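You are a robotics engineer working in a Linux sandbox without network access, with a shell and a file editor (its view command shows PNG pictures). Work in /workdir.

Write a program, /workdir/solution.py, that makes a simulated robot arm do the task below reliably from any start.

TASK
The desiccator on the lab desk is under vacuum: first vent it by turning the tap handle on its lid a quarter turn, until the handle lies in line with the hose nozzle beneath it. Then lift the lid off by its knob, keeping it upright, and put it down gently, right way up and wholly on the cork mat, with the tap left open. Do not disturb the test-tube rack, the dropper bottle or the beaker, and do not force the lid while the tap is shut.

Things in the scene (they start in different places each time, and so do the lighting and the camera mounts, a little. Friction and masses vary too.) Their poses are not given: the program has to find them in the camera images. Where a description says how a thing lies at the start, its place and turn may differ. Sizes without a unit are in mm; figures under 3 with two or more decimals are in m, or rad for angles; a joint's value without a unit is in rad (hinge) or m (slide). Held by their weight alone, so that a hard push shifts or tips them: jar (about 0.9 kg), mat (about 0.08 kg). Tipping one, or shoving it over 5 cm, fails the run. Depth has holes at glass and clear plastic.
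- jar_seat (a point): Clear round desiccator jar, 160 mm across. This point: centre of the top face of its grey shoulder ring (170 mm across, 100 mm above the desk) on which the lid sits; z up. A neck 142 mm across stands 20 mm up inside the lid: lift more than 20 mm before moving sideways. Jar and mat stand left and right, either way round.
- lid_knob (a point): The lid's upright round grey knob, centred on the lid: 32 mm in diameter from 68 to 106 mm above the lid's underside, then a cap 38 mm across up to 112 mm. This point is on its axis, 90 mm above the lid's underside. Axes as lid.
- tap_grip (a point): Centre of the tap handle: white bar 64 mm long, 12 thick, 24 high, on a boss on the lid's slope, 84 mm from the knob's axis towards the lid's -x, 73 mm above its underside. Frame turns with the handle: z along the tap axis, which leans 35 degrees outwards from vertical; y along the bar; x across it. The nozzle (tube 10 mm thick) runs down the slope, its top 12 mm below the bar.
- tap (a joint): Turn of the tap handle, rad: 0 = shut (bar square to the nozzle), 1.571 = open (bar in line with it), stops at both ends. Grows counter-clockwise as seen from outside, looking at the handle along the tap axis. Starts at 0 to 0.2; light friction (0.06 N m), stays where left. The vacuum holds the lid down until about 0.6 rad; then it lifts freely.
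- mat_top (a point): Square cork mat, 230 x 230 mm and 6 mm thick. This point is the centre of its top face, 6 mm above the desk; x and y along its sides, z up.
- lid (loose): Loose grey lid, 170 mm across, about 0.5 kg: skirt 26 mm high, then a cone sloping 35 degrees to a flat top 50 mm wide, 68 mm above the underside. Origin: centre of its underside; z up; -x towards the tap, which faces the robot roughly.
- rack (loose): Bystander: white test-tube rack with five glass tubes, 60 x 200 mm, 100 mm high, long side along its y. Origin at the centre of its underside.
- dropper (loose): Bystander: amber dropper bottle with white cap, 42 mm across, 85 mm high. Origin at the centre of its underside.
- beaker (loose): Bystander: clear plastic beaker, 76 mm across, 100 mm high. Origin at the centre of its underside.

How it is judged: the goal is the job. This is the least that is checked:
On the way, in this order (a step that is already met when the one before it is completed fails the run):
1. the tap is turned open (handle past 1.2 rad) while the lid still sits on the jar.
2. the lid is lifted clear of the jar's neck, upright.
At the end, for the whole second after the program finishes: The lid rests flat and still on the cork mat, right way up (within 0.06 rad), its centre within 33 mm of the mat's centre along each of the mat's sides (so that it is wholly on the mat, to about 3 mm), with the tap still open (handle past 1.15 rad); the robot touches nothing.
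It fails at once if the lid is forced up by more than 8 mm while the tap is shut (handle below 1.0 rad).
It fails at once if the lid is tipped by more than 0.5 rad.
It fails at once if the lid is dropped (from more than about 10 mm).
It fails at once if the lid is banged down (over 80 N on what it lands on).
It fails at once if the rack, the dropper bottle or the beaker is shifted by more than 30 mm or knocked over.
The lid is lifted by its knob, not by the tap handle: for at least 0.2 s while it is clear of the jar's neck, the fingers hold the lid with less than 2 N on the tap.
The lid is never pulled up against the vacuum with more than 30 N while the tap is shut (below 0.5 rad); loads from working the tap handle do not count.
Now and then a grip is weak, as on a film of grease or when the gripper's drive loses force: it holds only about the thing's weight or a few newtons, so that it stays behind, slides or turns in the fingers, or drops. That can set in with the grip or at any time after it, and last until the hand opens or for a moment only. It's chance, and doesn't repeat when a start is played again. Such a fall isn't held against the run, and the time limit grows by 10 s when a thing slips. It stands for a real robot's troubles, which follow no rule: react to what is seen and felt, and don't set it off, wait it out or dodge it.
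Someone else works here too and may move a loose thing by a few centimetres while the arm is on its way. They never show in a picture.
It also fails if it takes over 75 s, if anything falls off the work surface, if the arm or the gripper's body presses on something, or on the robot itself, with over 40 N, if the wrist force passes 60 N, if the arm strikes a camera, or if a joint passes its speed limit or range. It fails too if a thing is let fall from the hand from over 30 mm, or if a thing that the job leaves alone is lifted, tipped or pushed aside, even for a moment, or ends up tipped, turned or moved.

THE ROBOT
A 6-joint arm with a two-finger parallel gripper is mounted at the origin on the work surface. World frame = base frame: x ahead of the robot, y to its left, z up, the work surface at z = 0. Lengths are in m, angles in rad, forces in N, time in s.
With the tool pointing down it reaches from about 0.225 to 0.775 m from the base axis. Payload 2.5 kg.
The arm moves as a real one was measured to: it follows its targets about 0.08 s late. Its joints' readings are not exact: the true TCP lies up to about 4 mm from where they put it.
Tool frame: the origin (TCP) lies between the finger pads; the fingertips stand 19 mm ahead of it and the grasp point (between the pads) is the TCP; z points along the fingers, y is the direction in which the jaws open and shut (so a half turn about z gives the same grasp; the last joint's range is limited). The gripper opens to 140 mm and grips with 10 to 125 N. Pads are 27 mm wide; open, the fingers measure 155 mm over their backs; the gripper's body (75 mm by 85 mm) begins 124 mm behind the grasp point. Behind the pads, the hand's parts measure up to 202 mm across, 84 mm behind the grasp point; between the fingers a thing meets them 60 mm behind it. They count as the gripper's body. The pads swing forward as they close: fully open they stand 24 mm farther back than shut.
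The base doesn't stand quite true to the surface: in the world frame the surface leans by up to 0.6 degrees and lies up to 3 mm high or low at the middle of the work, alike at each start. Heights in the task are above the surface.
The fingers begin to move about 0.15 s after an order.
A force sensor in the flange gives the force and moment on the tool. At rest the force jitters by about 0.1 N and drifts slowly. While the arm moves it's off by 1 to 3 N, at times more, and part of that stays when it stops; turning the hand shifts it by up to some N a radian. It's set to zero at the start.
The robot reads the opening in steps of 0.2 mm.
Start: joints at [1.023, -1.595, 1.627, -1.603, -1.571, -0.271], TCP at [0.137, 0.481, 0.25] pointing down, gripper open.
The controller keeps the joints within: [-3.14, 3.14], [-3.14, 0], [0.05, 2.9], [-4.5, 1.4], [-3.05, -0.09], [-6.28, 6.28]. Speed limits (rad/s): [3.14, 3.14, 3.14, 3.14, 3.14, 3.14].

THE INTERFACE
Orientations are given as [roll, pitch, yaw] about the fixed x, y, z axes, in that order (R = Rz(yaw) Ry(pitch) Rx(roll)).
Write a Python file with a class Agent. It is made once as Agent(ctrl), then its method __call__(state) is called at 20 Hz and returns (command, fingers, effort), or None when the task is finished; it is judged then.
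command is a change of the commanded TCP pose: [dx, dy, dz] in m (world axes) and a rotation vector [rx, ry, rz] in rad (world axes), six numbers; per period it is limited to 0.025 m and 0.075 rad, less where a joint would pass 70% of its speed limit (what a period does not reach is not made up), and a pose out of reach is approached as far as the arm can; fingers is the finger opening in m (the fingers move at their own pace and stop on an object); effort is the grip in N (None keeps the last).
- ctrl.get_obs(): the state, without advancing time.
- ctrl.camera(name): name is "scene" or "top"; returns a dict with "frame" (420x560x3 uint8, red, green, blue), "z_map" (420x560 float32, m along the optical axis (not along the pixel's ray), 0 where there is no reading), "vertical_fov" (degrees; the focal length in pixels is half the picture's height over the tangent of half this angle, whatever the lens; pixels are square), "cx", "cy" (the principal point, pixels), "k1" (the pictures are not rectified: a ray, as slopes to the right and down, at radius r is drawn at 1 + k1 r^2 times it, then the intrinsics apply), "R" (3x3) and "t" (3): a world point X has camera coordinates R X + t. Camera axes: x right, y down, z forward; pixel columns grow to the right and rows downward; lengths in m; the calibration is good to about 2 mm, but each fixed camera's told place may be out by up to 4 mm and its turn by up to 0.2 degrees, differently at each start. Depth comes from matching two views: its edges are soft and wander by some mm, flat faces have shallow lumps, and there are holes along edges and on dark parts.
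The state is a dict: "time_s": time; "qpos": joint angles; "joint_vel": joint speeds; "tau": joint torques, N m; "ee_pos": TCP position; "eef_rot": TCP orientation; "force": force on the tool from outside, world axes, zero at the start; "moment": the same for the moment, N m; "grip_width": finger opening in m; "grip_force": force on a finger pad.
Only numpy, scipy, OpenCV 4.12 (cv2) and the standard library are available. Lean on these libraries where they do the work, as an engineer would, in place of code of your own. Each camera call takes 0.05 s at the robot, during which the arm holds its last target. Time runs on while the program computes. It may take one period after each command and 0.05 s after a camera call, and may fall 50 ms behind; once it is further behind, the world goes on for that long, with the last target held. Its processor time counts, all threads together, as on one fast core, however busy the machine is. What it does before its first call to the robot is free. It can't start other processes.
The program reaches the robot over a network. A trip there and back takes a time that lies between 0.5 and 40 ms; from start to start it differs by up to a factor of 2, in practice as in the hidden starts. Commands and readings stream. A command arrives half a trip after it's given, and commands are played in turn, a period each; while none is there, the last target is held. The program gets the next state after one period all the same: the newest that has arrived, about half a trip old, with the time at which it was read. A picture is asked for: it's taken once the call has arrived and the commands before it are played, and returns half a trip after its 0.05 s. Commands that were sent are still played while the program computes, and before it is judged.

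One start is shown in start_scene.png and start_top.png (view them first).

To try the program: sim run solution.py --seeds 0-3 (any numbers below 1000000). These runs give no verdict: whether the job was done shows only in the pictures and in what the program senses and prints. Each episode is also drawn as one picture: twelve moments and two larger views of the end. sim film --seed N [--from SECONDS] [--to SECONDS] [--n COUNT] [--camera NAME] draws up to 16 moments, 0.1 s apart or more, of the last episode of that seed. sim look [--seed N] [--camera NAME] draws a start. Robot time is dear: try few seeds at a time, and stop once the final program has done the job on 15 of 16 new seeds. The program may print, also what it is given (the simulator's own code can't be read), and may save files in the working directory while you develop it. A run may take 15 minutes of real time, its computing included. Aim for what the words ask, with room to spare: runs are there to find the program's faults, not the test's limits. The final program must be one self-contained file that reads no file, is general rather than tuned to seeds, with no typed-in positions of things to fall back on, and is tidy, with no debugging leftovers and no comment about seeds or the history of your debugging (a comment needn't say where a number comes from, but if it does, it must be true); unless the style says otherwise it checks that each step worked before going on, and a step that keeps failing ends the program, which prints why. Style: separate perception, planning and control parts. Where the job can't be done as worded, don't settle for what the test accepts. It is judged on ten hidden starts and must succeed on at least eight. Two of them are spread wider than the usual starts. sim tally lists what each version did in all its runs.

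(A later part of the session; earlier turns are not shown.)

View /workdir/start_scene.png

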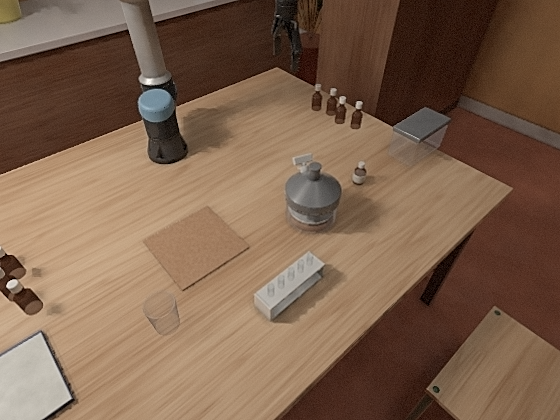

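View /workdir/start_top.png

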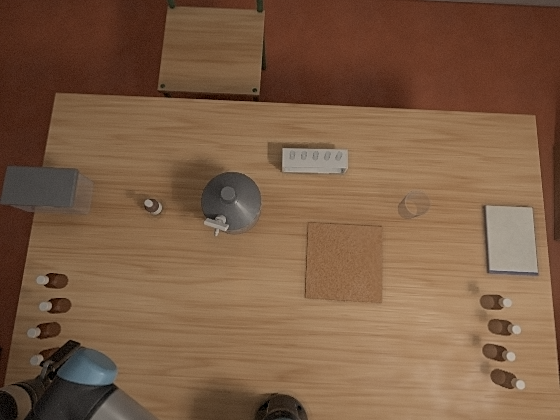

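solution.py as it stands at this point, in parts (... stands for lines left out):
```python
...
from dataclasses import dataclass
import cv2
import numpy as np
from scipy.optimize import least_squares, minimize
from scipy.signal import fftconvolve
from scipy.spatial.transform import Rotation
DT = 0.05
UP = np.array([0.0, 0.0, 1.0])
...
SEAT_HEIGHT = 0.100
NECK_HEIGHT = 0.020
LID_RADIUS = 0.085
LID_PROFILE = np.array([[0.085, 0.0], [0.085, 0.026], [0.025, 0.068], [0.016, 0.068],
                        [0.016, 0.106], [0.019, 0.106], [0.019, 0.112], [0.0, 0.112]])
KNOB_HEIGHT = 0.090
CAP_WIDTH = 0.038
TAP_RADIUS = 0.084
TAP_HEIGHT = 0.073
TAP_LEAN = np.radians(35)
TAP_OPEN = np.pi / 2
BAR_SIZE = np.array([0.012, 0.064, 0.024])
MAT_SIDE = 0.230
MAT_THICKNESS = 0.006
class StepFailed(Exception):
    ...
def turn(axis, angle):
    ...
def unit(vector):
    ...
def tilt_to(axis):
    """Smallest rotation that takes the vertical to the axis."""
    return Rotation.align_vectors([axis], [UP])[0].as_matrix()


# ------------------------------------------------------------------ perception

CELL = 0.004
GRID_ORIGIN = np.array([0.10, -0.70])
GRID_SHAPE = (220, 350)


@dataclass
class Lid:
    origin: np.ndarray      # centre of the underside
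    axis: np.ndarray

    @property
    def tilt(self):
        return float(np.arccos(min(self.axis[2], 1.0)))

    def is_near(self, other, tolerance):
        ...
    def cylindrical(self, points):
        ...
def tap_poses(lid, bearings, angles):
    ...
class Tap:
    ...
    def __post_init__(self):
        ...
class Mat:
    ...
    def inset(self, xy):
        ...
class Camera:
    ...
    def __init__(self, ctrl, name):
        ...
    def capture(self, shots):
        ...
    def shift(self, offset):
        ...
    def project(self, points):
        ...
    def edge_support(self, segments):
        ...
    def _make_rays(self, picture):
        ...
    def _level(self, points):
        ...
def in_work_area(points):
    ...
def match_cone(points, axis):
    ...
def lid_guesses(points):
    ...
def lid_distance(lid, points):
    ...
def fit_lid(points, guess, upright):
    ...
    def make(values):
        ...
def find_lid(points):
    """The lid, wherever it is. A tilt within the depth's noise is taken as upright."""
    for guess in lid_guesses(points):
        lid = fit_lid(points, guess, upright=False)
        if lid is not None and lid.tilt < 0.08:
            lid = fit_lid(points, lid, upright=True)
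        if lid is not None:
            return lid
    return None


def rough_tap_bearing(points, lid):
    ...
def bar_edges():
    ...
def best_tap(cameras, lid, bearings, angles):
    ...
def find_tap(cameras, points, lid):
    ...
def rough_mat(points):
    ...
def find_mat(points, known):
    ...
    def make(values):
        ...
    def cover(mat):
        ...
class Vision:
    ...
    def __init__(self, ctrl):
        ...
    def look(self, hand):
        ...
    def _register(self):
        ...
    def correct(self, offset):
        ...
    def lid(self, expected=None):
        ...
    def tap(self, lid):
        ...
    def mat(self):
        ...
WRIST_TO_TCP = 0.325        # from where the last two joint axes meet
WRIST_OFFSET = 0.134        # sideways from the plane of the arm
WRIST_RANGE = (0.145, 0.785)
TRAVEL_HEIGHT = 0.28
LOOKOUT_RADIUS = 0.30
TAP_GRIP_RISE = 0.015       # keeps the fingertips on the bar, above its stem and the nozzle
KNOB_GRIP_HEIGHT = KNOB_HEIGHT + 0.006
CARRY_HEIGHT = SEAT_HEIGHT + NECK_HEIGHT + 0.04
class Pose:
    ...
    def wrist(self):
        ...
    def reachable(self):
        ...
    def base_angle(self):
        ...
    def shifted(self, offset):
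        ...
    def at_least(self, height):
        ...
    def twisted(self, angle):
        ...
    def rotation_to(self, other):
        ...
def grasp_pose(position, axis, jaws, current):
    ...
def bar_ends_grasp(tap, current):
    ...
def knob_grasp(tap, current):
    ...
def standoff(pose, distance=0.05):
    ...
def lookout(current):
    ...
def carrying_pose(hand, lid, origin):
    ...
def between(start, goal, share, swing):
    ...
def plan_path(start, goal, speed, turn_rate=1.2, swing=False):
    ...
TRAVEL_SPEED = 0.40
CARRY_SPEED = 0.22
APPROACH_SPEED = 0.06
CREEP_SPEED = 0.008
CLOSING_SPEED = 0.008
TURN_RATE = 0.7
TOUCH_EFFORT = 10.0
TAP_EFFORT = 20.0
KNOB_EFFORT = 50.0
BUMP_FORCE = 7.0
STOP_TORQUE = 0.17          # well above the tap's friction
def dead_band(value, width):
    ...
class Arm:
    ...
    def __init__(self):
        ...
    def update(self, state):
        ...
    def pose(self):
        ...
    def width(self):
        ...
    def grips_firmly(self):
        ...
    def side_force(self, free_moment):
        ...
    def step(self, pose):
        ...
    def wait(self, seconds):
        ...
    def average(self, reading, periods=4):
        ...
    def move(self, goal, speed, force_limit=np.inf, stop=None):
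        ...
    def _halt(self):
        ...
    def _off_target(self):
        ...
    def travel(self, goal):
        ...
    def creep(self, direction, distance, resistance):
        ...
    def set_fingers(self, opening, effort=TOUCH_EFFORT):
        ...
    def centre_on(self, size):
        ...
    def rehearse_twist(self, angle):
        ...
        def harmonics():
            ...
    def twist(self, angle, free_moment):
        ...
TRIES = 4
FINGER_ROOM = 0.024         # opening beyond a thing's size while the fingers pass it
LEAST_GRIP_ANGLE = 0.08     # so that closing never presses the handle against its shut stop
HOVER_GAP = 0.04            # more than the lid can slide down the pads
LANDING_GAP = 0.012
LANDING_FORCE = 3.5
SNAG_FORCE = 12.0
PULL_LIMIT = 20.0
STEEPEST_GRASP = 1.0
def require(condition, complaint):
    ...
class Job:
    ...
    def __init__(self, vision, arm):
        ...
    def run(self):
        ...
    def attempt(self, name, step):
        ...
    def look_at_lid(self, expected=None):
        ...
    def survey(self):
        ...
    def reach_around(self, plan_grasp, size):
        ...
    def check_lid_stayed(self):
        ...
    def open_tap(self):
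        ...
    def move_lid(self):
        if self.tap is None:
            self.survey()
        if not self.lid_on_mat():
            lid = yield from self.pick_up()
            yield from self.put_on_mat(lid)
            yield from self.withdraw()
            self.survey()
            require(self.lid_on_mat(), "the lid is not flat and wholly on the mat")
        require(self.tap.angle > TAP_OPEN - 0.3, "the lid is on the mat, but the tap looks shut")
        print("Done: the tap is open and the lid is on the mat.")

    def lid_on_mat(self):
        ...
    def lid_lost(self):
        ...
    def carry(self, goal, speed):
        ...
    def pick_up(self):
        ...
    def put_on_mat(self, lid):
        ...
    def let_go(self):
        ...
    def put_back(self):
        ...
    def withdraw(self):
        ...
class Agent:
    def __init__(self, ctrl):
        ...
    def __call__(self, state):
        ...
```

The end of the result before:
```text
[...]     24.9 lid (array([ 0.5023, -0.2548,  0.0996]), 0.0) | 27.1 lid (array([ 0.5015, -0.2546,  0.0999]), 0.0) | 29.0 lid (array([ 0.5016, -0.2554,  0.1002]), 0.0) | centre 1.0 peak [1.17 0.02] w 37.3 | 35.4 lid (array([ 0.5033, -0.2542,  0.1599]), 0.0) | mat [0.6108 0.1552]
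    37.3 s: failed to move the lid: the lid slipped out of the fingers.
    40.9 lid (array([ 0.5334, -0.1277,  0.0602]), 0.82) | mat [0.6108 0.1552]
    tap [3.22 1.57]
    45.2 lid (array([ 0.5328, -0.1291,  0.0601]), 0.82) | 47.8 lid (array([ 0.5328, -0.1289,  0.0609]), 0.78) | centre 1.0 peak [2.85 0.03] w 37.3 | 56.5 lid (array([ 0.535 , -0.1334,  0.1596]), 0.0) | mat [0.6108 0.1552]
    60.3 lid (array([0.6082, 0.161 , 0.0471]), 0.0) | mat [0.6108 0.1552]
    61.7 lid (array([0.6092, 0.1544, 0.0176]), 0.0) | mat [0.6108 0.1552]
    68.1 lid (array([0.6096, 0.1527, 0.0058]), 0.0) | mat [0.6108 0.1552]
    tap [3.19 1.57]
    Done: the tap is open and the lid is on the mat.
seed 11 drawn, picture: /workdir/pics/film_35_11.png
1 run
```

```bash
cd /workdir; python3 - <<'E'
s=open('solution.py').read()
def rep(a,b):
    global s
    assert s.count(a)==1,a
    s=s.replace(a,b)
rep("lid.tilt < 0.08:","lid.tilt < 0.12:")
rep('''        print("Done: the tap is open and the lid is on the mat.")
''','''        miss = np.linalg.norm(self.tap.lid.origin[:2] - self.vision.known_mat.centre)
        print(f"Done: the handle stands at {self.tap.angle:.2f} rad "
              f"and the lid {1000 * miss:.0f} mm from the mat's centre.")
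''')
open('solution.py','w').write(s)
E
cat > inject2.py <<'E'

# test only: pretend once that the lid slid
_pu=Job.pick_up
def _pick(s):
    r=yield from _pu(s)
    if not hasattr(s,'once'): s.once=1; raise StepFailed('pretend slide')
    return r
Job.pick_up=_pick
E
cat solution.py harness.py inject2.py > inj.py; sim run inj.py --seeds 14; sed -n '/^# -* planning/,$p' solution.py; awk 'length>100' solution.py
```

```text
seed 14: ran (69.03 s, 1.17 s of it while the program computed)
  peaks (forces smoothed over 0.04 s; joint_speed as a share of its limit): {'wrist_N': 6.81, 'joint_speed': 0.49}
  printed:
    0.0 lid (array([0.6753, 0.2325, 0.0999]), 0.0) | data/log_67527.pkl
    mat [ 0.6386 -0.0588]
    tap [2.62 0.11]
    3.8 lid (array([0.6746, 0.2328, 0.1005]), 0.0) | 5.6 lid (array([0.6753, 0.2325, 0.1005]), 0.0) | centre 1.0 peak [0.99 0.03] w 63.5 | centre 1.0 peak [2.27 0.06] w 11.5 | twist 1.45 peak [2.  0.2] w 10.8 | felt [ 5.4239 -4.7401  4.9419]
    21.9 lid (array([0.683 , 0.2312, 0.1006]), 0.0) | 24.0 lid (array([0.6824, 0.2306, 0.0999]), 0.0) | 25.9 lid (array([0.6827, 0.2325, 0.1008]), 0.0) | centre 1.0 peak [3.63 0.03] w 37.3 | 32.2 lid (array([0.6839, 0.2294, 0.1585]), 0.0) | 32.2 s: failed to move the lid: pretend slide.
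    43.2 lid (array([0.6832, 0.2305, 0.1   ]), 0.0) | mat [ 0.6439 -0.0629]
    tap [2.61 1.56]
    47.0 lid (array([0.6827, 0.2312, 0.1007]), 0.0) | 48.8 lid (array([0.6826, 0.2301, 0.0998]), 0.0) | centre 1.0 peak [3.3  0.02] w 37.3 | 55.2 lid (array([0.6843, 0.2292, 0.1589]), 0.0) | mat [ 0.6439 -0.0629]
    59.0 lid (array([ 0.6456, -0.065 ,  0.0474]), 0.0) | mat [ 0.6439 -0.0629]
    60.3 lid (array([ 0.6446, -0.0654,  0.0179]), 0.0) | mat [ 0.6439 -0.0629]
    67.2 lid (array([ 0.6433, -0.063 ,  0.006 ]), 0.0) | mat [ 0.6439 -0.0629]
    tap [2.6  1.56]
    Done: the handle stands at 1.56 rad and the lid 1 mm from the mat's centre.
seed 14 drawn, picture: /workdir/pics/film_36_14.png
1 run
# -------------------------------------------------------------------- planning

WRIST_TO_TCP = 0.325        # from where the last two joint axes meet
WRIST_OFFSET = 0.134        # sideways from the plane of the arm
WRIST_RANGE = (0.145, 0.785)
TRAVEL_HEIGHT = 0.28
LOOKOUT_RADIUS = 0.30
TAP_GRIP_RISE = 0.015       # keeps the fingertips on the bar, above its stem and the nozzle
KNOB_GRIP_HEIGHT = KNOB_HEIGHT + 0.006
CARRY_HEIGHT = SEAT_HEIGHT + NECK_HEIGHT + 0.04


@dataclass
class Pose:
    position: np.ndarray
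    rotation: np.ndarray

    @property
    def wrist(self):
        return self.position - WRIST_TO_TCP * self.rotation[:, 2]

    @property
    def reachable(self):
        return WRIST_RANGE[0] < np.hypot(*self.wrist[:2]) < WRIST_RANGE[1]

    @property
    def base_angle(self):
        x, y, _ = self.wrist
        return np.arctan2(y, x) - np.arcsin(WRIST_OFFSET / np.hypot(x, y))

    def shifted(self, offset):
        return Pose(self.position + offset, self.rotation)

    def at_least(self, height):
        return self.shifted(UP * max(height - self.position[2], 0.0))

    def twisted(self, angle):
        """Turned about the fingers' direction, counter-clockwise as seen from the wrist."""
        return Pose(self.position, self.rotation @ turn(UP, -angle))

    def rotation_to(self, other):
        return Rotation.from_matrix(other.rotation @ self.rotation.T).as_rotvec()


def grasp_pose(position, axis, jaws, current):
    """Fingers against the axis and jaws along the given line, with the least turn of the hand."""
    jaws = jaws if jaws @ current.rotation[:, 1] > 0 else -jaws
    return Pose(position, np.c_[np.cross(axis, jaws), jaws, -axis])


def bar_ends_grasp(tap, current):
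    return grasp_pose(tap.centre + TAP_GRIP_RISE * tap.axis, tap.axis, tap.frame[:, 1], current)


def knob_grasp(tap, current):
    """From above, with the jaws square to the tap's bearing so that no finger is near the tap."""
    lid = tap.lid
    return grasp_pose(lid.origin + KNOB_GRIP_HEIGHT * lid.axis, lid.axis,
                      unit(np.cross(lid.axis, tap.axis)), current)


def standoff(pose, distance=0.05):
    """Straight back from a grasp, or straight up if the wrist would come too near the base."""
    back = pose.shifted(-distance * pose.rotation[:, 2])
    roomy = np.hypot(*back.wrist[:2]) > WRIST_RANGE[0] + 0.02
    return back if roomy else pose.shifted(distance * UP)


def lookout(current):
    """Pointing down and drawn in towards the base, out of both cameras' way."""
    position = np.r_[LOOKOUT_RADIUS * unit(current.position[:2]), TRAVEL_HEIGHT]
    return grasp_pose(position, UP, unit(current.rotation[:, 1] * [1, 1, 0]), current)


def carrying_pose(hand, lid, origin):
    """The hand's pose that brings the lid it holds upright to the origin."""
    righting = tilt_to(lid.axis).T
    return Pose(origin + righting @ (hand.position - lid.origin), righting @ hand.rotation)


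def between(start, goal, share, swing):
    """A pose on the straight way, or on one on which the wrist swings round the base."""
    rotation = Rotation.from_rotvec(share * start.rotation_to(goal)).as_matrix() @ start.rotation
    pose = Pose(start.position + share * (goal.position - start.position), rotation)
    if not swing:
        return pose
    first, last = complex(*start.wrist[:2]), complex(*goal.wrist[:2])
    wrist = first * (last / first) ** share
    return pose.shifted(np.array([wrist.real, wrist.imag, pose.wrist[2]]) - pose.wrist)


def plan_path(start, goal, speed, turn_rate=1.2, swing=False):
    """Poses a period apart that start and stop smoothly, within the given peak speeds."""
    shares = np.linspace(0, 1, 13)
    sketch = [between(start, goal, share, swing) for share in shares]
    if not all(pose.reachable for pose in sketch[1:]):
        raise StepFailed("the way leads out of the arm's reach")
    travel = np.linalg.norm(np.diff([pose.position for pose in sketch], axis=0), axis=1).max()
    base_turn = np.abs(np.diff([pose.base_angle for pose in sketch])).max()
    steady = max(travel / shares[1] / speed, base_turn / shares[1] / 1.3,
                 np.linalg.norm(start.rotation_to(goal)) / turn_rate, 0.2)
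    phases = np.linspace(0, np.pi, int(steady * np.pi / 2 / DT) + 2)[1:]
    return (between(start, goal, (1 - np.cos(phase)) / 2, swing) for phase in phases)


# --------------------------------------------------------------------- control

TRAVEL_SPEED = 0.40
CARRY_SPEED = 0.22
APPROACH_SPEED = 0.06
CREEP_SPEED = 0.008
CLOSING_SPEED = 0.008
TURN_RATE = 0.7
TOUCH_EFFORT = 10.0
TAP_EFFORT = 20.0
KNOB_EFFORT = 50.0
BUMP_FORCE = 7.0
STOP_TORQUE = 0.17          # well above the tap's friction


def dead_band(value, width):
    return value - np.clip(value, -width, width)


class Arm:
    """Motions as generators that yield one command per period."""

    def __init__(self):
        self.state = self.target = self.fingers = None
        self.effort = TOUCH_EFFORT

    def update(self, state):
        self.state = state
        if self.target is None:
            self.target, self.fingers = self.pose, self.width

    @property
    def pose(self):
        rotation = Rotation.from_euler("xyz", self.state["eef_rot"]).as_matrix()
        return Pose(np.array(self.state["ee_pos"]), rotation)

    @property
    def width(self):
        return self.state["grip_width"]

    @property
    def grips_firmly(self):
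        return self.state["grip_force"] > 0.5 * self.effort

    def side_force(self, free_moment):
        """Force across the fingers, taken from the moment, which is the steadier reading."""
        moment = self.state["moment"] - free_moment
        return np.cross(moment, self.target.rotation[:, 2]) / WRIST_TO_TCP

    def step(self, pose):
        command = np.r_[pose.position - self.target.position, self.target.rotation_to(pose)]
        self.target = pose
        yield command, self.fingers, self.effort

    def wait(self, seconds):
        for _ in range(round(seconds / DT)):
            yield from self.step(self.target)

    def average(self, reading, periods=4):
        total = 0.0
        for _ in range(periods):
            yield from self.step(self.target)
            total = total + np.asarray(self.state[reading])
        return total / periods

    def move(self, goal, speed, force_limit=np.inf, stop=None):
        """Go straight to the goal and come to rest.

        Returns False if stop(), or a change in force beyond the limit, cut the move short.
        """
        free = np.array(self.state["force"])
        for pose in plan_path(self.target, goal, speed):
            if np.linalg.norm(self.state["force"] - free) > force_limit:
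                yield from self._halt()
                return False
            if stop and stop():
                return False
            yield from self.step(pose)
        yield from self.wait(0.2)
        if self._off_target():
            yield from self.wait(0.3)
        if self._off_target():
            self.target = self.pose
            raise StepFailed("the arm did not get where it was sent")
        return True

    def _halt(self):
        """Take back the lead that the target has over the arm."""
        lead = self.target.position - self.pose.position
        yield from self.step(self.target.shifted(-np.clip(lead, -0.014, 0.014)))
        yield from self.wait(0.2)

    def _off_target(self):
        return (np.linalg.norm(self.target.position - self.pose.position) > 0.004
                or np.linalg.norm(self.pose.rotation_to(self.target)) > 0.02)

    def travel(self, goal):
        """Go to the goal over the top of everything on the desk."""
        for pose in (self.target.at_least(TRAVEL_HEIGHT), goal.at_least(TRAVEL_HEIGHT)):
            for waypoint in plan_path(self.target, pose, TRAVEL_SPEED, swing=True):
                yield from self.step(waypoint)
        yield from self.move(goal, CARRY_SPEED)

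    def creep(self, direction, distance, resistance):
        """Move slowly until resisted by the given force. Returns whether that happened."""
        free = yield from self.average("force")
        for _ in range(round(distance / CREEP_SPEED / DT)):
            yield from self.step(self.target.shifted(direction * CREEP_SPEED * DT))
            if (free - self.state["force"]) @ direction > resistance:
                yield from self._halt()
                return True
        return False

    def set_fingers(self, opening, effort=TOUCH_EFFORT):
        self.fingers, self.effort = opening, effort
        yield from self.wait(0.45)

    def centre_on(self, size):
        """Close slowly on a thing, giving way to the finger that touches it first.

        Returns whether the fingers ended on something of the given size.
        """
        free = yield from self.average("moment")
        jaws = self.target.rotation[:, 1]
        while self.fingers > size - 0.005:
            self.fingers -= CLOSING_SPEED * DT
            push = dead_band(self.side_force(free) @ jaws, 0.15)
            gain = 0.0004 if self.state["grip_force"] > 3.0 else 0.002
            velocity = np.clip(gain * push, -0.01, 0.01)
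            yield from self.step(self.target.shifted(jaws * velocity * DT))
        return abs(self.width - size) < 0.004

    def rehearse_twist(self, angle):
        """Twist the empty hand. Returns a function that gives the unloaded moment on that arc."""
        start, axis = self.target, -self.target.rotation[:, 2]

        def harmonics():
            twist = start.rotation_to(self.pose) @ axis
            return np.array([1.0, np.cos(twist), np.sin(twist)])

        terms, moments = [], []
        for pose in plan_path(start, start.twisted(angle), APPROACH_SPEED):
            yield from self.step(pose)
            terms.append(harmonics())
            moments.append(self.state["moment"])
        weights = np.linalg.lstsq(np.array(terms), np.array(moments), rcond=None)[0]
        return lambda: harmonics() @ weights

    def twist(self, angle, free_moment):
        """Twist by the angle or up to a stop, giving way sideways. Returns the angle turned."""
        start, axis = self.target, -self.target.rotation[:, 2]
        for pose in plan_path(start, start.twisted(angle), APPROACH_SPEED, TURN_RATE):
            free = free_moment()
            push = self.side_force(free)
            torque = (free - self.state["moment"]) @ axis
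            if torque > STOP_TORQUE or np.linalg.norm(push) > BUMP_FORCE:
                yield from self.step(self.target.twisted(-0.01))
                break
            position = self.target.position + 0.0005 * dead_band(push, 0.4) * DT
            yield from self.step(Pose(position, pose.rotation))
        yield from self.wait(0.2)
        return start.rotation_to(self.pose) @ axis


# --------------------------------------------------------------------- the job

TRIES = 4
FINGER_ROOM = 0.024         # opening beyond a thing's size while the fingers pass it
LEAST_GRIP_ANGLE = 0.08     # so that closing never presses the handle against its shut stop
HOVER_GAP = 0.04            # more than the lid can slide down the pads
LANDING_GAP = 0.012
LANDING_FORCE = 3.5
SNAG_FORCE = 12.0
PULL_LIMIT = 20.0
STEEPEST_GRASP = 1.0


def require(condition, complaint):
    if not condition:
        raise StepFailed(complaint)
    return condition


class Job:
    """The steps in order, each checked, and tried again from a fresh look if it fails."""

    def __init__(self, vision, arm):
        self.vision, self.arm = vision, arm
        self.tap = None             # the tap and its lid as last known
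        self.picked_at = None       # the hand's pose where it took the lid, while it has it

    def run(self):
        for name, step in (("open the tap", self.open_tap), ("move the lid", self.move_lid)):
            if not (yield from self.attempt(name, step)):
                print(f"Giving up: could not {name}.")
                return

    def attempt(self, name, step):
        for _ in range(TRIES):
            try:
                yield from step()
                return True
            except StepFailed as failure:
                print(f"{self.arm.state['time_s']:.1f} s: failed to {name}: {failure}.")
            try:
                yield from self.withdraw()
            except StepFailed as failure:
                print(f"Failed to withdraw: {failure}.")
                break
        return False

    def look_at_lid(self, expected=None):
        self.vision.look(self.arm.pose)
        return self.vision.lid(expected)

    def survey(self):
        lid = require(self.look_at_lid(), "no lid is to be seen with its knob up")
        require(self.vision.mat(), "the mat is not to be seen")
        self.tap = require(self.vision.tap(lid), "the tap is not to be seen")

    def reach_around(self, plan_grasp, size):
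        """Put the open fingers round a part of the lid, watching that it stays where it was."""
        arm = self.arm
        if self.tap is None:
            self.survey()
        arm.fingers = size + FINGER_ROOM
        grasp = plan_grasp(self.tap, arm.target)
        yield from arm.travel(standoff(grasp))
        self.check_lid_stayed()
        arrived = yield from arm.move(grasp, APPROACH_SPEED, BUMP_FORCE)
        require(arrived, "the fingers met something on the way in")
        self.check_lid_stayed()

    def check_lid_stayed(self):
        before = self.tap.lid
        lid = self.look_at_lid(before) or before
        require(lid.is_near(before, 0.012 if before.tilt else 0.006), "the lid has been moved")

    def open_tap(self):
        """Feel for the tap's axis, by the bar's ends and then its faces, and turn about it."""
        arm = self.arm
        thickness, length, _ = BAR_SIZE
        yield from self.reach_around(bar_ends_grasp, length)
        seen = arm.target.position
        lead = max(LEAST_GRIP_ANGLE - self.tap.angle, 0.0)
        require((yield from arm.centre_on(length)), "the handle's ends were not felt")
        yield from arm.set_fingers(length + FINGER_ROOM)
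        free_moment = yield from arm.rehearse_twist(lead - np.pi / 2)
        yield from arm.set_fingers(thickness + FINGER_ROOM)
        require((yield from arm.centre_on(thickness)), "the handle's faces were not felt")
        offset = arm.target.position - seen

        yield from arm.set_fingers(0.0, TAP_EFFORT)
        angle = self.tap.angle + lead
        angle += yield from arm.twist(TAP_OPEN - angle, free_moment)
        require(abs(arm.width - thickness) < 0.0025, "the handle slipped in the fingers")
        require(angle > TAP_OPEN - 0.15, f"the handle stuck at {angle:.2f} rad")
        yield from self.let_go()
        self.vision.correct(offset)
        lid = require(self.look_at_lid(), "the lid is not to be seen")
        self.tap = Tap(lid, self.tap.bearing, angle)

    def move_lid(self):
        if self.tap is None:
            self.survey()
        if not self.lid_on_mat():
            lid = yield from self.pick_up()
            yield from self.put_on_mat(lid)
            yield from self.withdraw()
            self.survey()
            require(self.lid_on_mat(), "the lid is not flat and wholly on the mat")
        require(self.tap.angle > TAP_OPEN - 0.3, "the lid is on the mat, but the tap looks shut")
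        miss = np.linalg.norm(self.tap.lid.origin[:2] - self.vision.known_mat.centre)
        print(f"Done: the handle stands at {self.tap.angle:.2f} rad "
              f"and the lid {1000 * miss:.0f} mm from the mat's centre.")

    def lid_on_mat(self):
        lid = self.tap.lid
        return (self.vision.known_mat.inset(lid.origin[:2]).min() > LID_RADIUS + 0.005
                and abs(lid.origin[2] - MAT_THICKNESS) < 0.005 and lid.tilt == 0)

    def lid_lost(self):
        return self.arm.width < CAP_WIDTH - 0.012

    def carry(self, goal, speed):
        # Turning the hand shifts the force reading, so the limit grows with the turn.
        turning = np.linalg.norm(self.arm.target.rotation_to(goal))
        arrived = yield from self.arm.move(goal, speed, SNAG_FORCE * (1 + turning), self.lid_lost)
        require(not self.lid_lost(), "the lid slipped out of the fingers")
        require(arrived, "the lid met something")

    def pick_up(self):
        """Lift the lid by its knob, and return it as it hangs in the fingers."""
        arm, lid = self.arm, self.tap.lid
        require(lid.tilt < STEEPEST_GRASP, "the lid has fallen over")
        yield from self.reach_around(knob_grasp, CAP_WIDTH)
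        require((yield from arm.centre_on(CAP_WIDTH)), "the knob was not felt")
        yield from arm.set_fingers(0.0, KNOB_EFFORT)
        require(arm.grips_firmly, "the grip on the knob is weak")
        self.picked_at = arm.target
        require(not (yield from arm.creep(UP, 0.004, PULL_LIMIT)), "the lid is held down")

        raised = Lid(np.r_[lid.origin[:2], max(CARRY_HEIGHT, lid.origin[2] + HOVER_GAP)], UP)
        yield from self.carry(self.picked_at.shifted(raised.origin - lid.origin), CARRY_SPEED / 2)
        if lid.tilt:
            yield from self.carry(carrying_pose(self.picked_at, lid, raised.origin), CARRY_SPEED)
        held = self.look_at_lid(raised) or raised
        # A lid that was leaning has no safe place to go back to, so it is taken as it hangs.
        require(held.is_near(raised, 0.015) or lid.tilt, "the lid slid in the fingers")
        return held

    def put_on_mat(self, lid):
        """Carry the lid over, aim afresh twice on the way down, and land it by feel."""
        arm = self.arm
        above = Lid(np.r_[self.vision.mat().centre, CARRY_HEIGHT], UP)
        yield from self.carry(carrying_pose(arm.target, lid, above.origin), CARRY_SPEED)
        lid = above
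        for gap, speed in ((HOVER_GAP, CARRY_SPEED), (LANDING_GAP, APPROACH_SPEED)):
            goal = Lid(np.r_[self.vision.known_mat.centre, MAT_THICKNESS + gap], UP)
            yield from self.carry(carrying_pose(arm.target, lid, goal.origin), speed)
            lid = self.look_at_lid(goal) or goal
            drift = np.r_[self.vision.mat().centre - goal.origin[:2], 0.0]
            if drift.any():
                yield from self.carry(arm.target.shifted(drift), APPROACH_SPEED)
                lid = Lid(lid.origin + drift, lid.axis)
        if not (yield from arm.creep(-UP, 2 * LANDING_GAP, LANDING_FORCE)):
            lid = self.look_at_lid(goal)
            require(lid and lid.origin[2] < MAT_THICKNESS + 0.004, "the lid did not land")
        self.picked_at = None

    def let_go(self):
        yield from self.arm.set_fingers(min(self.arm.width, BAR_SIZE[1]) + FINGER_ROOM)
        yield from self.arm.move(standoff(self.arm.target), 2 * APPROACH_SPEED)

    def put_back(self):
        """Lower the lid again where it was taken from."""
        arm, place = self.arm, self.picked_at
        if np.linalg.norm((arm.target.position - place.position)[:2]) > 0.002:
            yield from arm.travel(place.at_least(TRAVEL_HEIGHT))
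        yield from arm.move(place.shifted(HOVER_GAP * UP), CARRY_SPEED / 2, SNAG_FORCE)
        height = arm.target.position[2] - place.position[2]
        yield from arm.creep(-UP, height + 0.002, LANDING_FORCE)

    def withdraw(self):
        """Put the lid back if it is still in the hand, and get out of the cameras' way."""
        if self.picked_at and not self.lid_lost():
            yield from self.put_back()
        self.picked_at = self.tap = None
        yield from self.let_go()
        yield from self.arm.travel(lookout(self.arm.target))


class Agent:
    def __init__(self, ctrl):
        self.arm = Arm()
        self.job = Job(Vision(ctrl), self.arm)
        self.commands = self.job.run()

    def __call__(self, state):
        self.arm.update(state)
        return next(self.commands, None)
```

```bash
cd /workdir; python3 - <<'E'
s=open('solution.py').read()
s=s.replace('''    def tilt(self):
''','''    def tilt(self):
        """Angle from the vertical; exactly 0 for a lid that was fitted as upright."""
''')
open('solution.py','w').write(s)
E
sim run solution.py --seeds 100-107
```

```text
seed 100: ran (49.77 s, 0.92 s of it while the program computed)
  peaks (forces smoothed over 0.04 s; joint_speed as a share of its limit): {'wrist_N': 11.15, 'joint_speed': 0.55}
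  printed:
    Done: the handle stands at 1.53 rad and the lid 5 mm from the mat's centre.
seed 101: ran (47.52 s, 0.99 s of it while the program computed)
  peaks (forces smoothed over 0.04 s; joint_speed as a share of its limit): {'wrist_N': 7.16, 'joint_speed': 0.44}
  printed:
    Done: the handle stands at 1.57 rad and the lid 3 mm from the mat's centre.
seed 102: ran (48.06 s, 0.96 s of it while the program computed)
  peaks (forces smoothed over 0.04 s; joint_speed as a share of its limit): {'wrist_N': 6.55, 'joint_speed': 0.44}; upsets: ['mat was moved 26 mm at 35.3 s']
  printed:
    Done: the handle stands at 1.57 rad and the lid 2 mm from the mat's centre.
seed 103: ran (45.48 s, 0.96 s of it while the program computed)
  peaks (forces smoothed over 0.04 s; joint_speed as a share of its limit): {'wrist_N': 6.74, 'joint_speed': 0.42}; upsets: ['mat was moved 18 mm at 33.8 s']
  printed:
    Done: the handle stands at 1.57 rad and the lid 1 mm from the mat's centre.
seed 104: ran (47.58 s, 0.92 s of it while the program computed)
  peaks (forces smoothed over 0.04 s; joint_speed as a share of its limit): {'wrist_N': 6.38, 'joint_speed': 0.53}
  printed:
    Done: the handle stands at 1.57 rad and the lid 5 mm from the mat's centre.
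seed 105: ran (47.31 s, 0.87 s of it while the program computed)
  peaks (forces smoothed over 0.04 s; joint_speed as a share of its limit): {'wrist_N': 6.77, 'joint_speed': 0.49}; upsets: ['mat was moved 29 mm at 36.2 s']
  printed:
    Done: the handle stands at 1.53 rad and the lid 1 mm from the mat's centre.
seed 106: ran (44.78 s, 0.89 s of it while the program computed)
  peaks (forces smoothed over 0.04 s; joint_speed as a share of its limit): {'wrist_N': 7.99, 'joint_speed': 0.37}
  printed:
    Done: the handle stands at 1.57 rad and the lid 3 mm from the mat's centre.
seed 107: ran (47.73 s, 0.92 s of it while the program computed)
  peaks (forces smoothed over 0.04 s; joint_speed as a share of its limit): {'wrist_N': 7.41, 'joint_speed': 0.58}
  printed:
    Done: the handle stands at 1.57 rad and the lid 4 mm from the mat's centre.
seed 100 drawn, picture: /workdir/pics/film_44_100.png
seed 101 drawn, picture: /workdir/pics/film_44_101.png
seed 102 drawn, picture: /workdir/pics/film_44_102.png
seed 103 drawn, picture: /workdir/pics/film_44_103.png
seed 104 drawn, picture: /workdir/pics/film_44_104.png
seed 105 drawn, picture: /workdir/pics/film_44_105.png
seed 106 drawn, picture: /workdir/pics/film_44_106.png
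seed 107 drawn, picture: /workdir/pics/film_44_107.png
8 run
```

```bash
cd /workdir; sim run solution.py --seeds 108-115 | grep -v drawn; python3 - <<'E'
import cv2,glob,numpy as np
I=[]
for s in range(100,116):
    im=cv2.imread(sorted(glob.glob(f'pics/film_*_{s}.png'))[-1])
    top=im[760:1060,80:540]; a=im[40:190,60:260]; b=im[490:640,960:1160]
    t=np.hstack([top,np.vstack([a,b])]); cv2.putText(t,str(s),(5,20),0,.7,(0,255,255),2); I.append(t)
I+= [I[0]*0]*2
cv2.imwrite('pics/ends.png',np.vstack([np.hstack(I[i*3:i*3+3]) for i in range(6)]))
E
```

View /workdir/pics/ends.png

```text
seed 108: ran (48.06 s, 0.92 s of it while the program computed)
  peaks (forces smoothed over 0.04 s; joint_speed as a share of its limit): {'wrist_N': 10.45, 'joint_speed': 0.64}; upsets: ['mat was moved 27 mm at 35.7 s']
  printed:
    Done: the handle stands at 1.56 rad and the lid 2 mm from the mat's centre.
seed 109: ran (49.68 s, 0.93 s of it while the program computed)
  peaks (forces smoothed over 0.04 s; joint_speed as a share of its limit): {'wrist_N': 5.97, 'joint_speed': 0.37}
  printed:
    Done: the handle stands at 1.57 rad and the lid 4 mm from the mat's centre.
seed 110: ran (46.54 s, 1.0 s of it while the program computed)
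  peaks (forces smoothed over 0.04 s; joint_speed as a share of its limit): {'wrist_N': 6.7, 'joint_speed': 0.5}
  printed:
    Done: the handle stands at 1.53 rad and the lid 1 mm from the mat's centre.
seed 111: ran (47.79 s, 1.0 s of it while the program computed)
  peaks (forces smoothed over 0.04 s; joint_speed as a share of its limit): {'wrist_N': 7.4, 'joint_speed': 0.47}
  printed:
    Done: the handle stands at 1.57 rad and the lid 2 mm from the mat's centre.
seed 112: ran (47.43 s, 0.88 s of it while the program computed)
  peaks (forces smoothed over 0.04 s; joint_speed as a share of its limit): {'wrist_N': 9.94, 'joint_speed': 0.38}
  printed:
    Done: the handle stands at 1.57 rad and the lid 4 mm from the mat's centre.
seed 113: ran (47.43 s, 0.91 s of it while the program computed)
  peaks (forces smoothed over 0.04 s; joint_speed as a share of its limit): {'wrist_N': 8.03, 'joint_speed': 0.62}
  printed:
    Done: the handle stands at 1.57 rad and the lid 2 mm from the mat's centre.
seed 114: ran (47.53 s, 0.99 s of it while the program computed)
  peaks (forces smoothed over 0.04 s; joint_speed as a share of its limit): {'wrist_N': 6.02, 'joint_speed': 0.46}
  printed:
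    Done: the handle stands at 1.57 rad and the lid 3 mm from the mat's centre.
seed 115: ran (47.13 s, 0.95 s of it while the program computed)
  peaks (forces smoothed over 0.04 s; joint_speed as a share of its limit): {'wrist_N': 5.96, 'joint_speed': 0.43}
  printed:
    Done: the handle stands at 1.57 rad and the lid 3 mm from the mat's centre.
8 run
```

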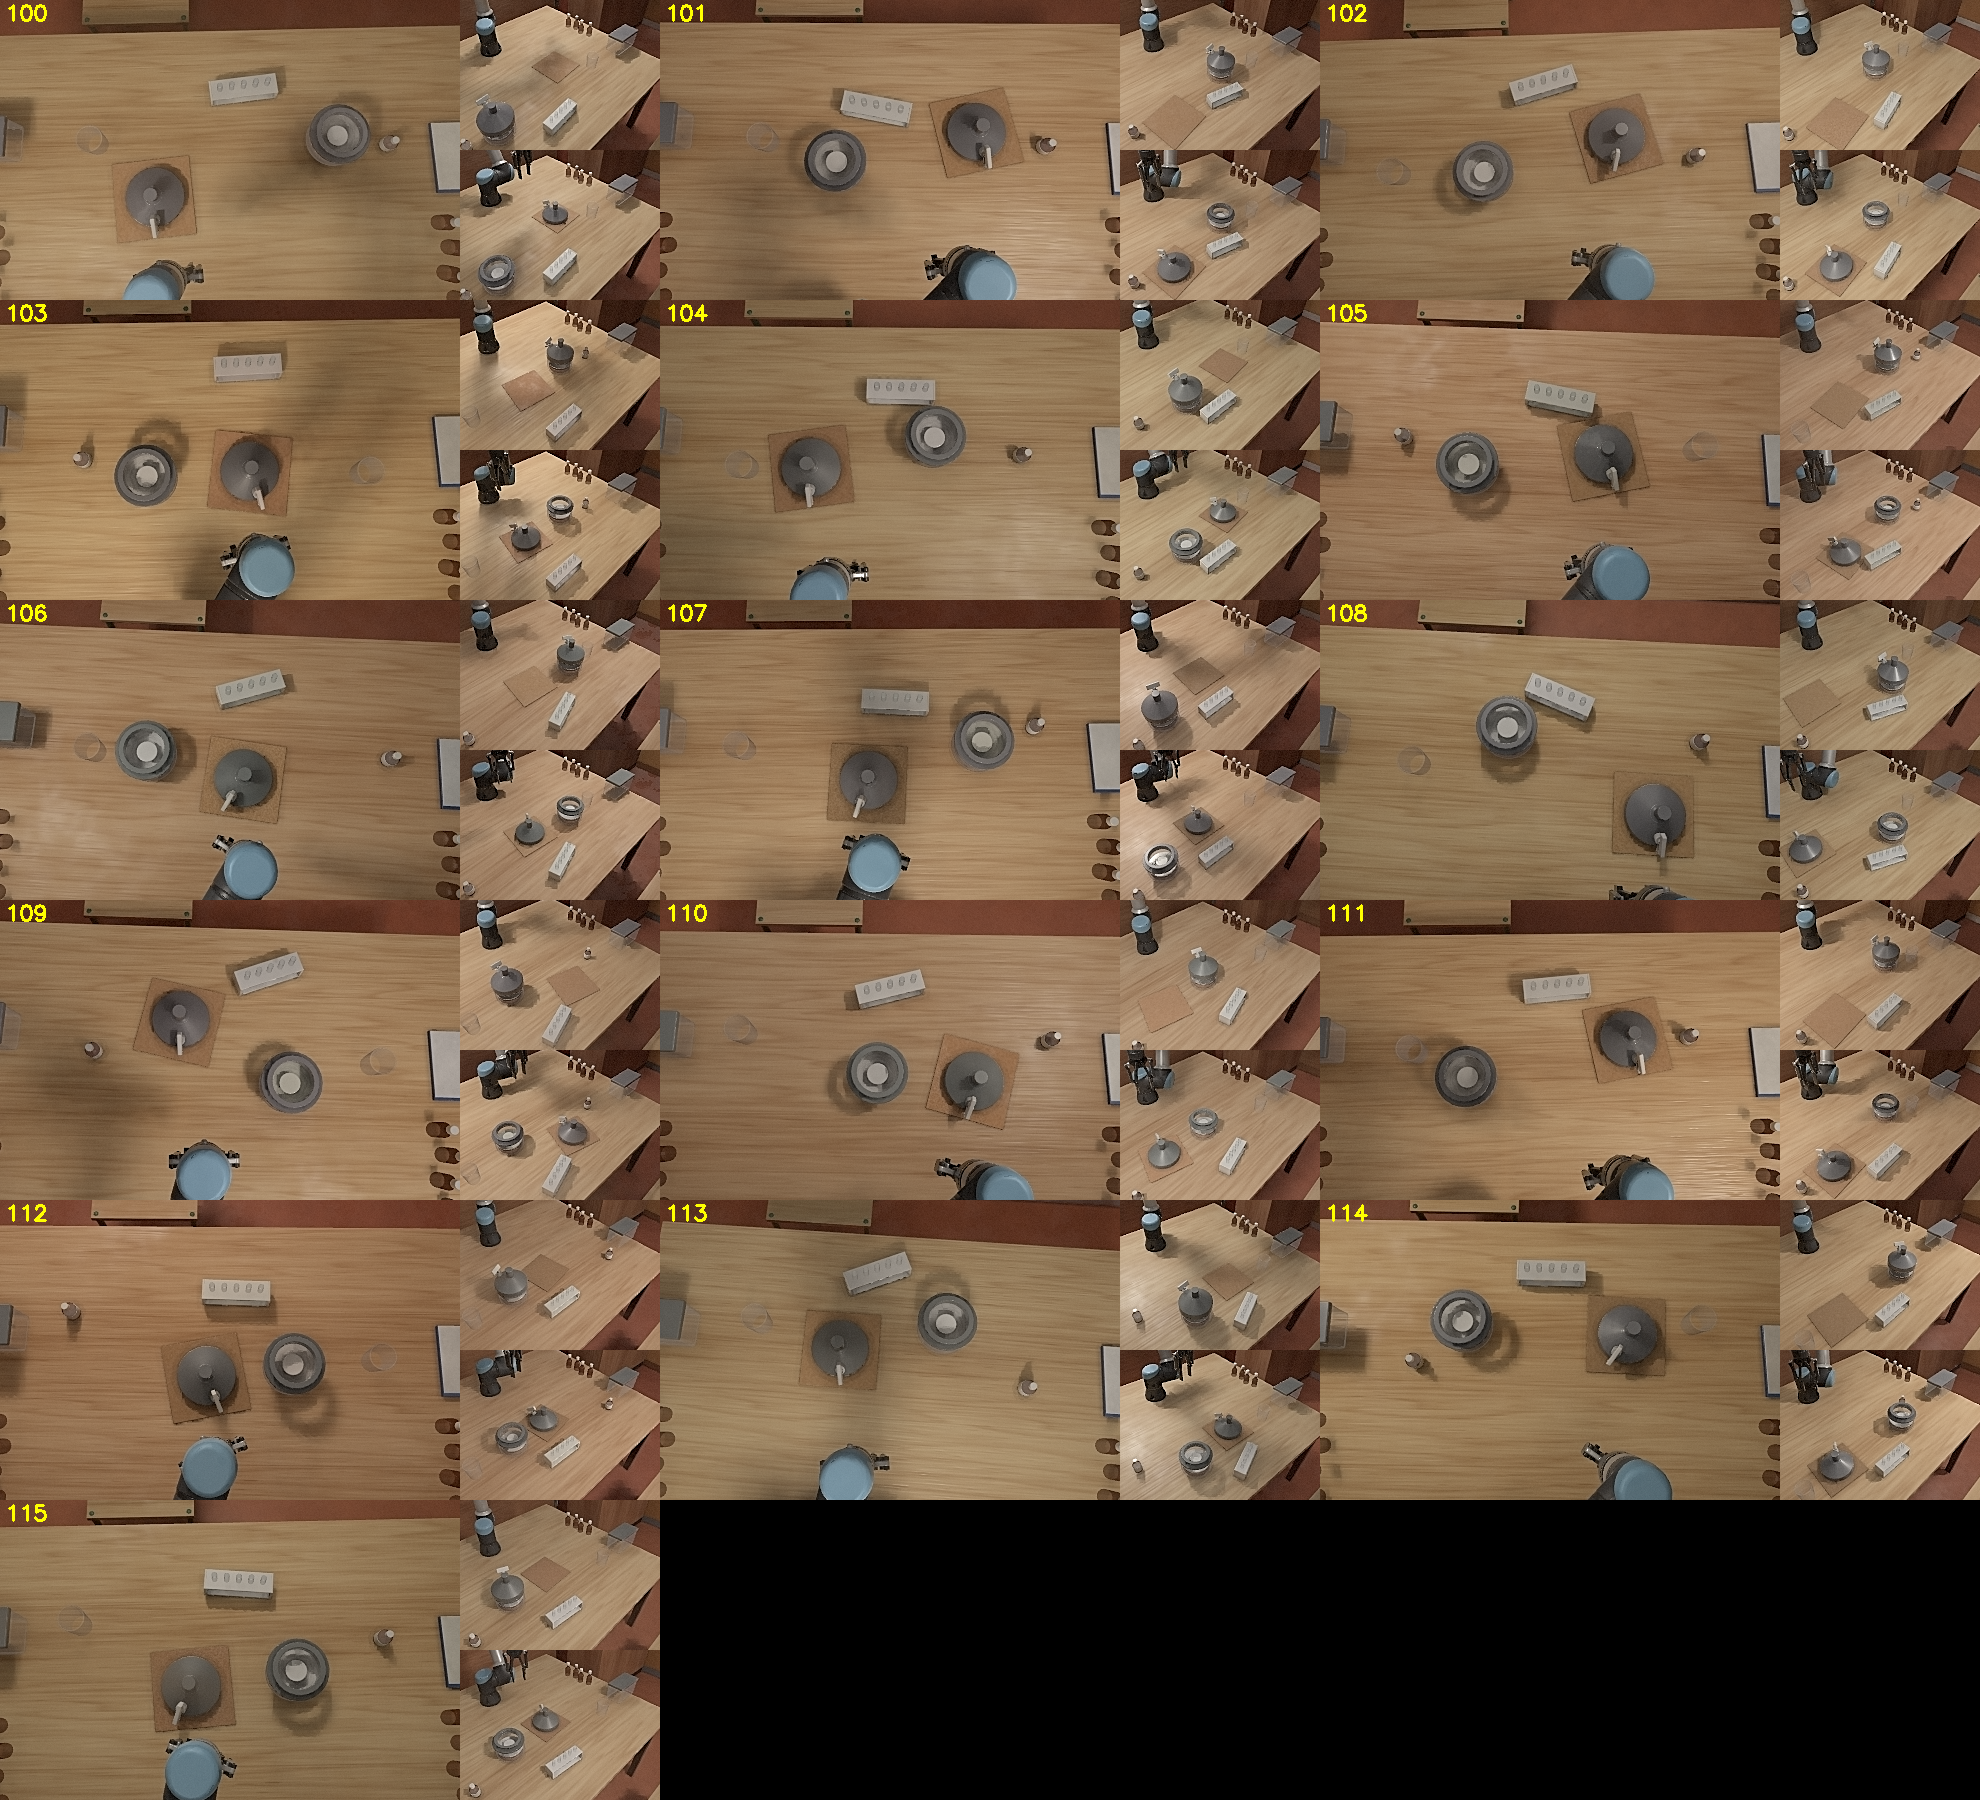

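```bash
cd /workdir; mkdir -p dev; mv grab.py view.py view2.py p1.py tp.py tp2.py exp.py e.py pl.py fk.py harness.py dbg.py inj.py inject.py inject2.py out.txt data dev/; rm -rf __pycache__; grep -niE "seed|open\(|pickle|debug" solution.py; ls; sim tally
```

```text
dev
pics
solution.py
start_scene.png
start_top.png
version 1, grab.py: 2 runs, on seeds 0-1; peak wrist force 0 N, highest fall 0 mm, largest shift of a thing to be left alone 0 mm
version 2, grab.py: 16 runs, on seeds 0-15; peak wrist force 0 N, highest fall 0 mm, largest shift of a thing to be left alone 0 mm
version 3, e.py: 1 runs, on seeds 0; peak wrist force 11 N, highest fall 0 mm, largest shift of a thing to be left alone 0 mm
version 4, dbg.py: 4 runs, on seeds 1-4; peak wrist force 4 N, highest fall 0 mm, largest shift of a thing to be left alone 0 mm
version 5, dbg.py: 2 runs, on seeds 3-4; peak wrist force 7 N, highest fall 0 mm, largest shift of a thing to be left alone 0 mm
version 6, dbg.py: 6 runs, on seeds 5-10; peak wrist force 9 N, highest fall 0 mm, largest shift of a thing to be left alone 0 mm
version 7, inj.py: 3 runs, on seeds 8,11-12; peak wrist force 7 N, highest fall 134 mm, largest shift of a thing to be left alone 0 mm
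version 8, inj.py: 1 runs, on seeds 11; peak wrist force 7 N, highest fall 30 mm, largest shift of a thing to be left alone 0 mm
version 9, inj.py: 1 runs, on seeds 14; peak wrist force 7 N, highest fall 0 mm, largest shift of a thing to be left alone 0 mm
version 10, solution.py as it stands: 16 runs, on seeds 100-115; peak wrist force 11 N, highest fall 0 mm, largest shift of a thing to be left alone 0 mm
```

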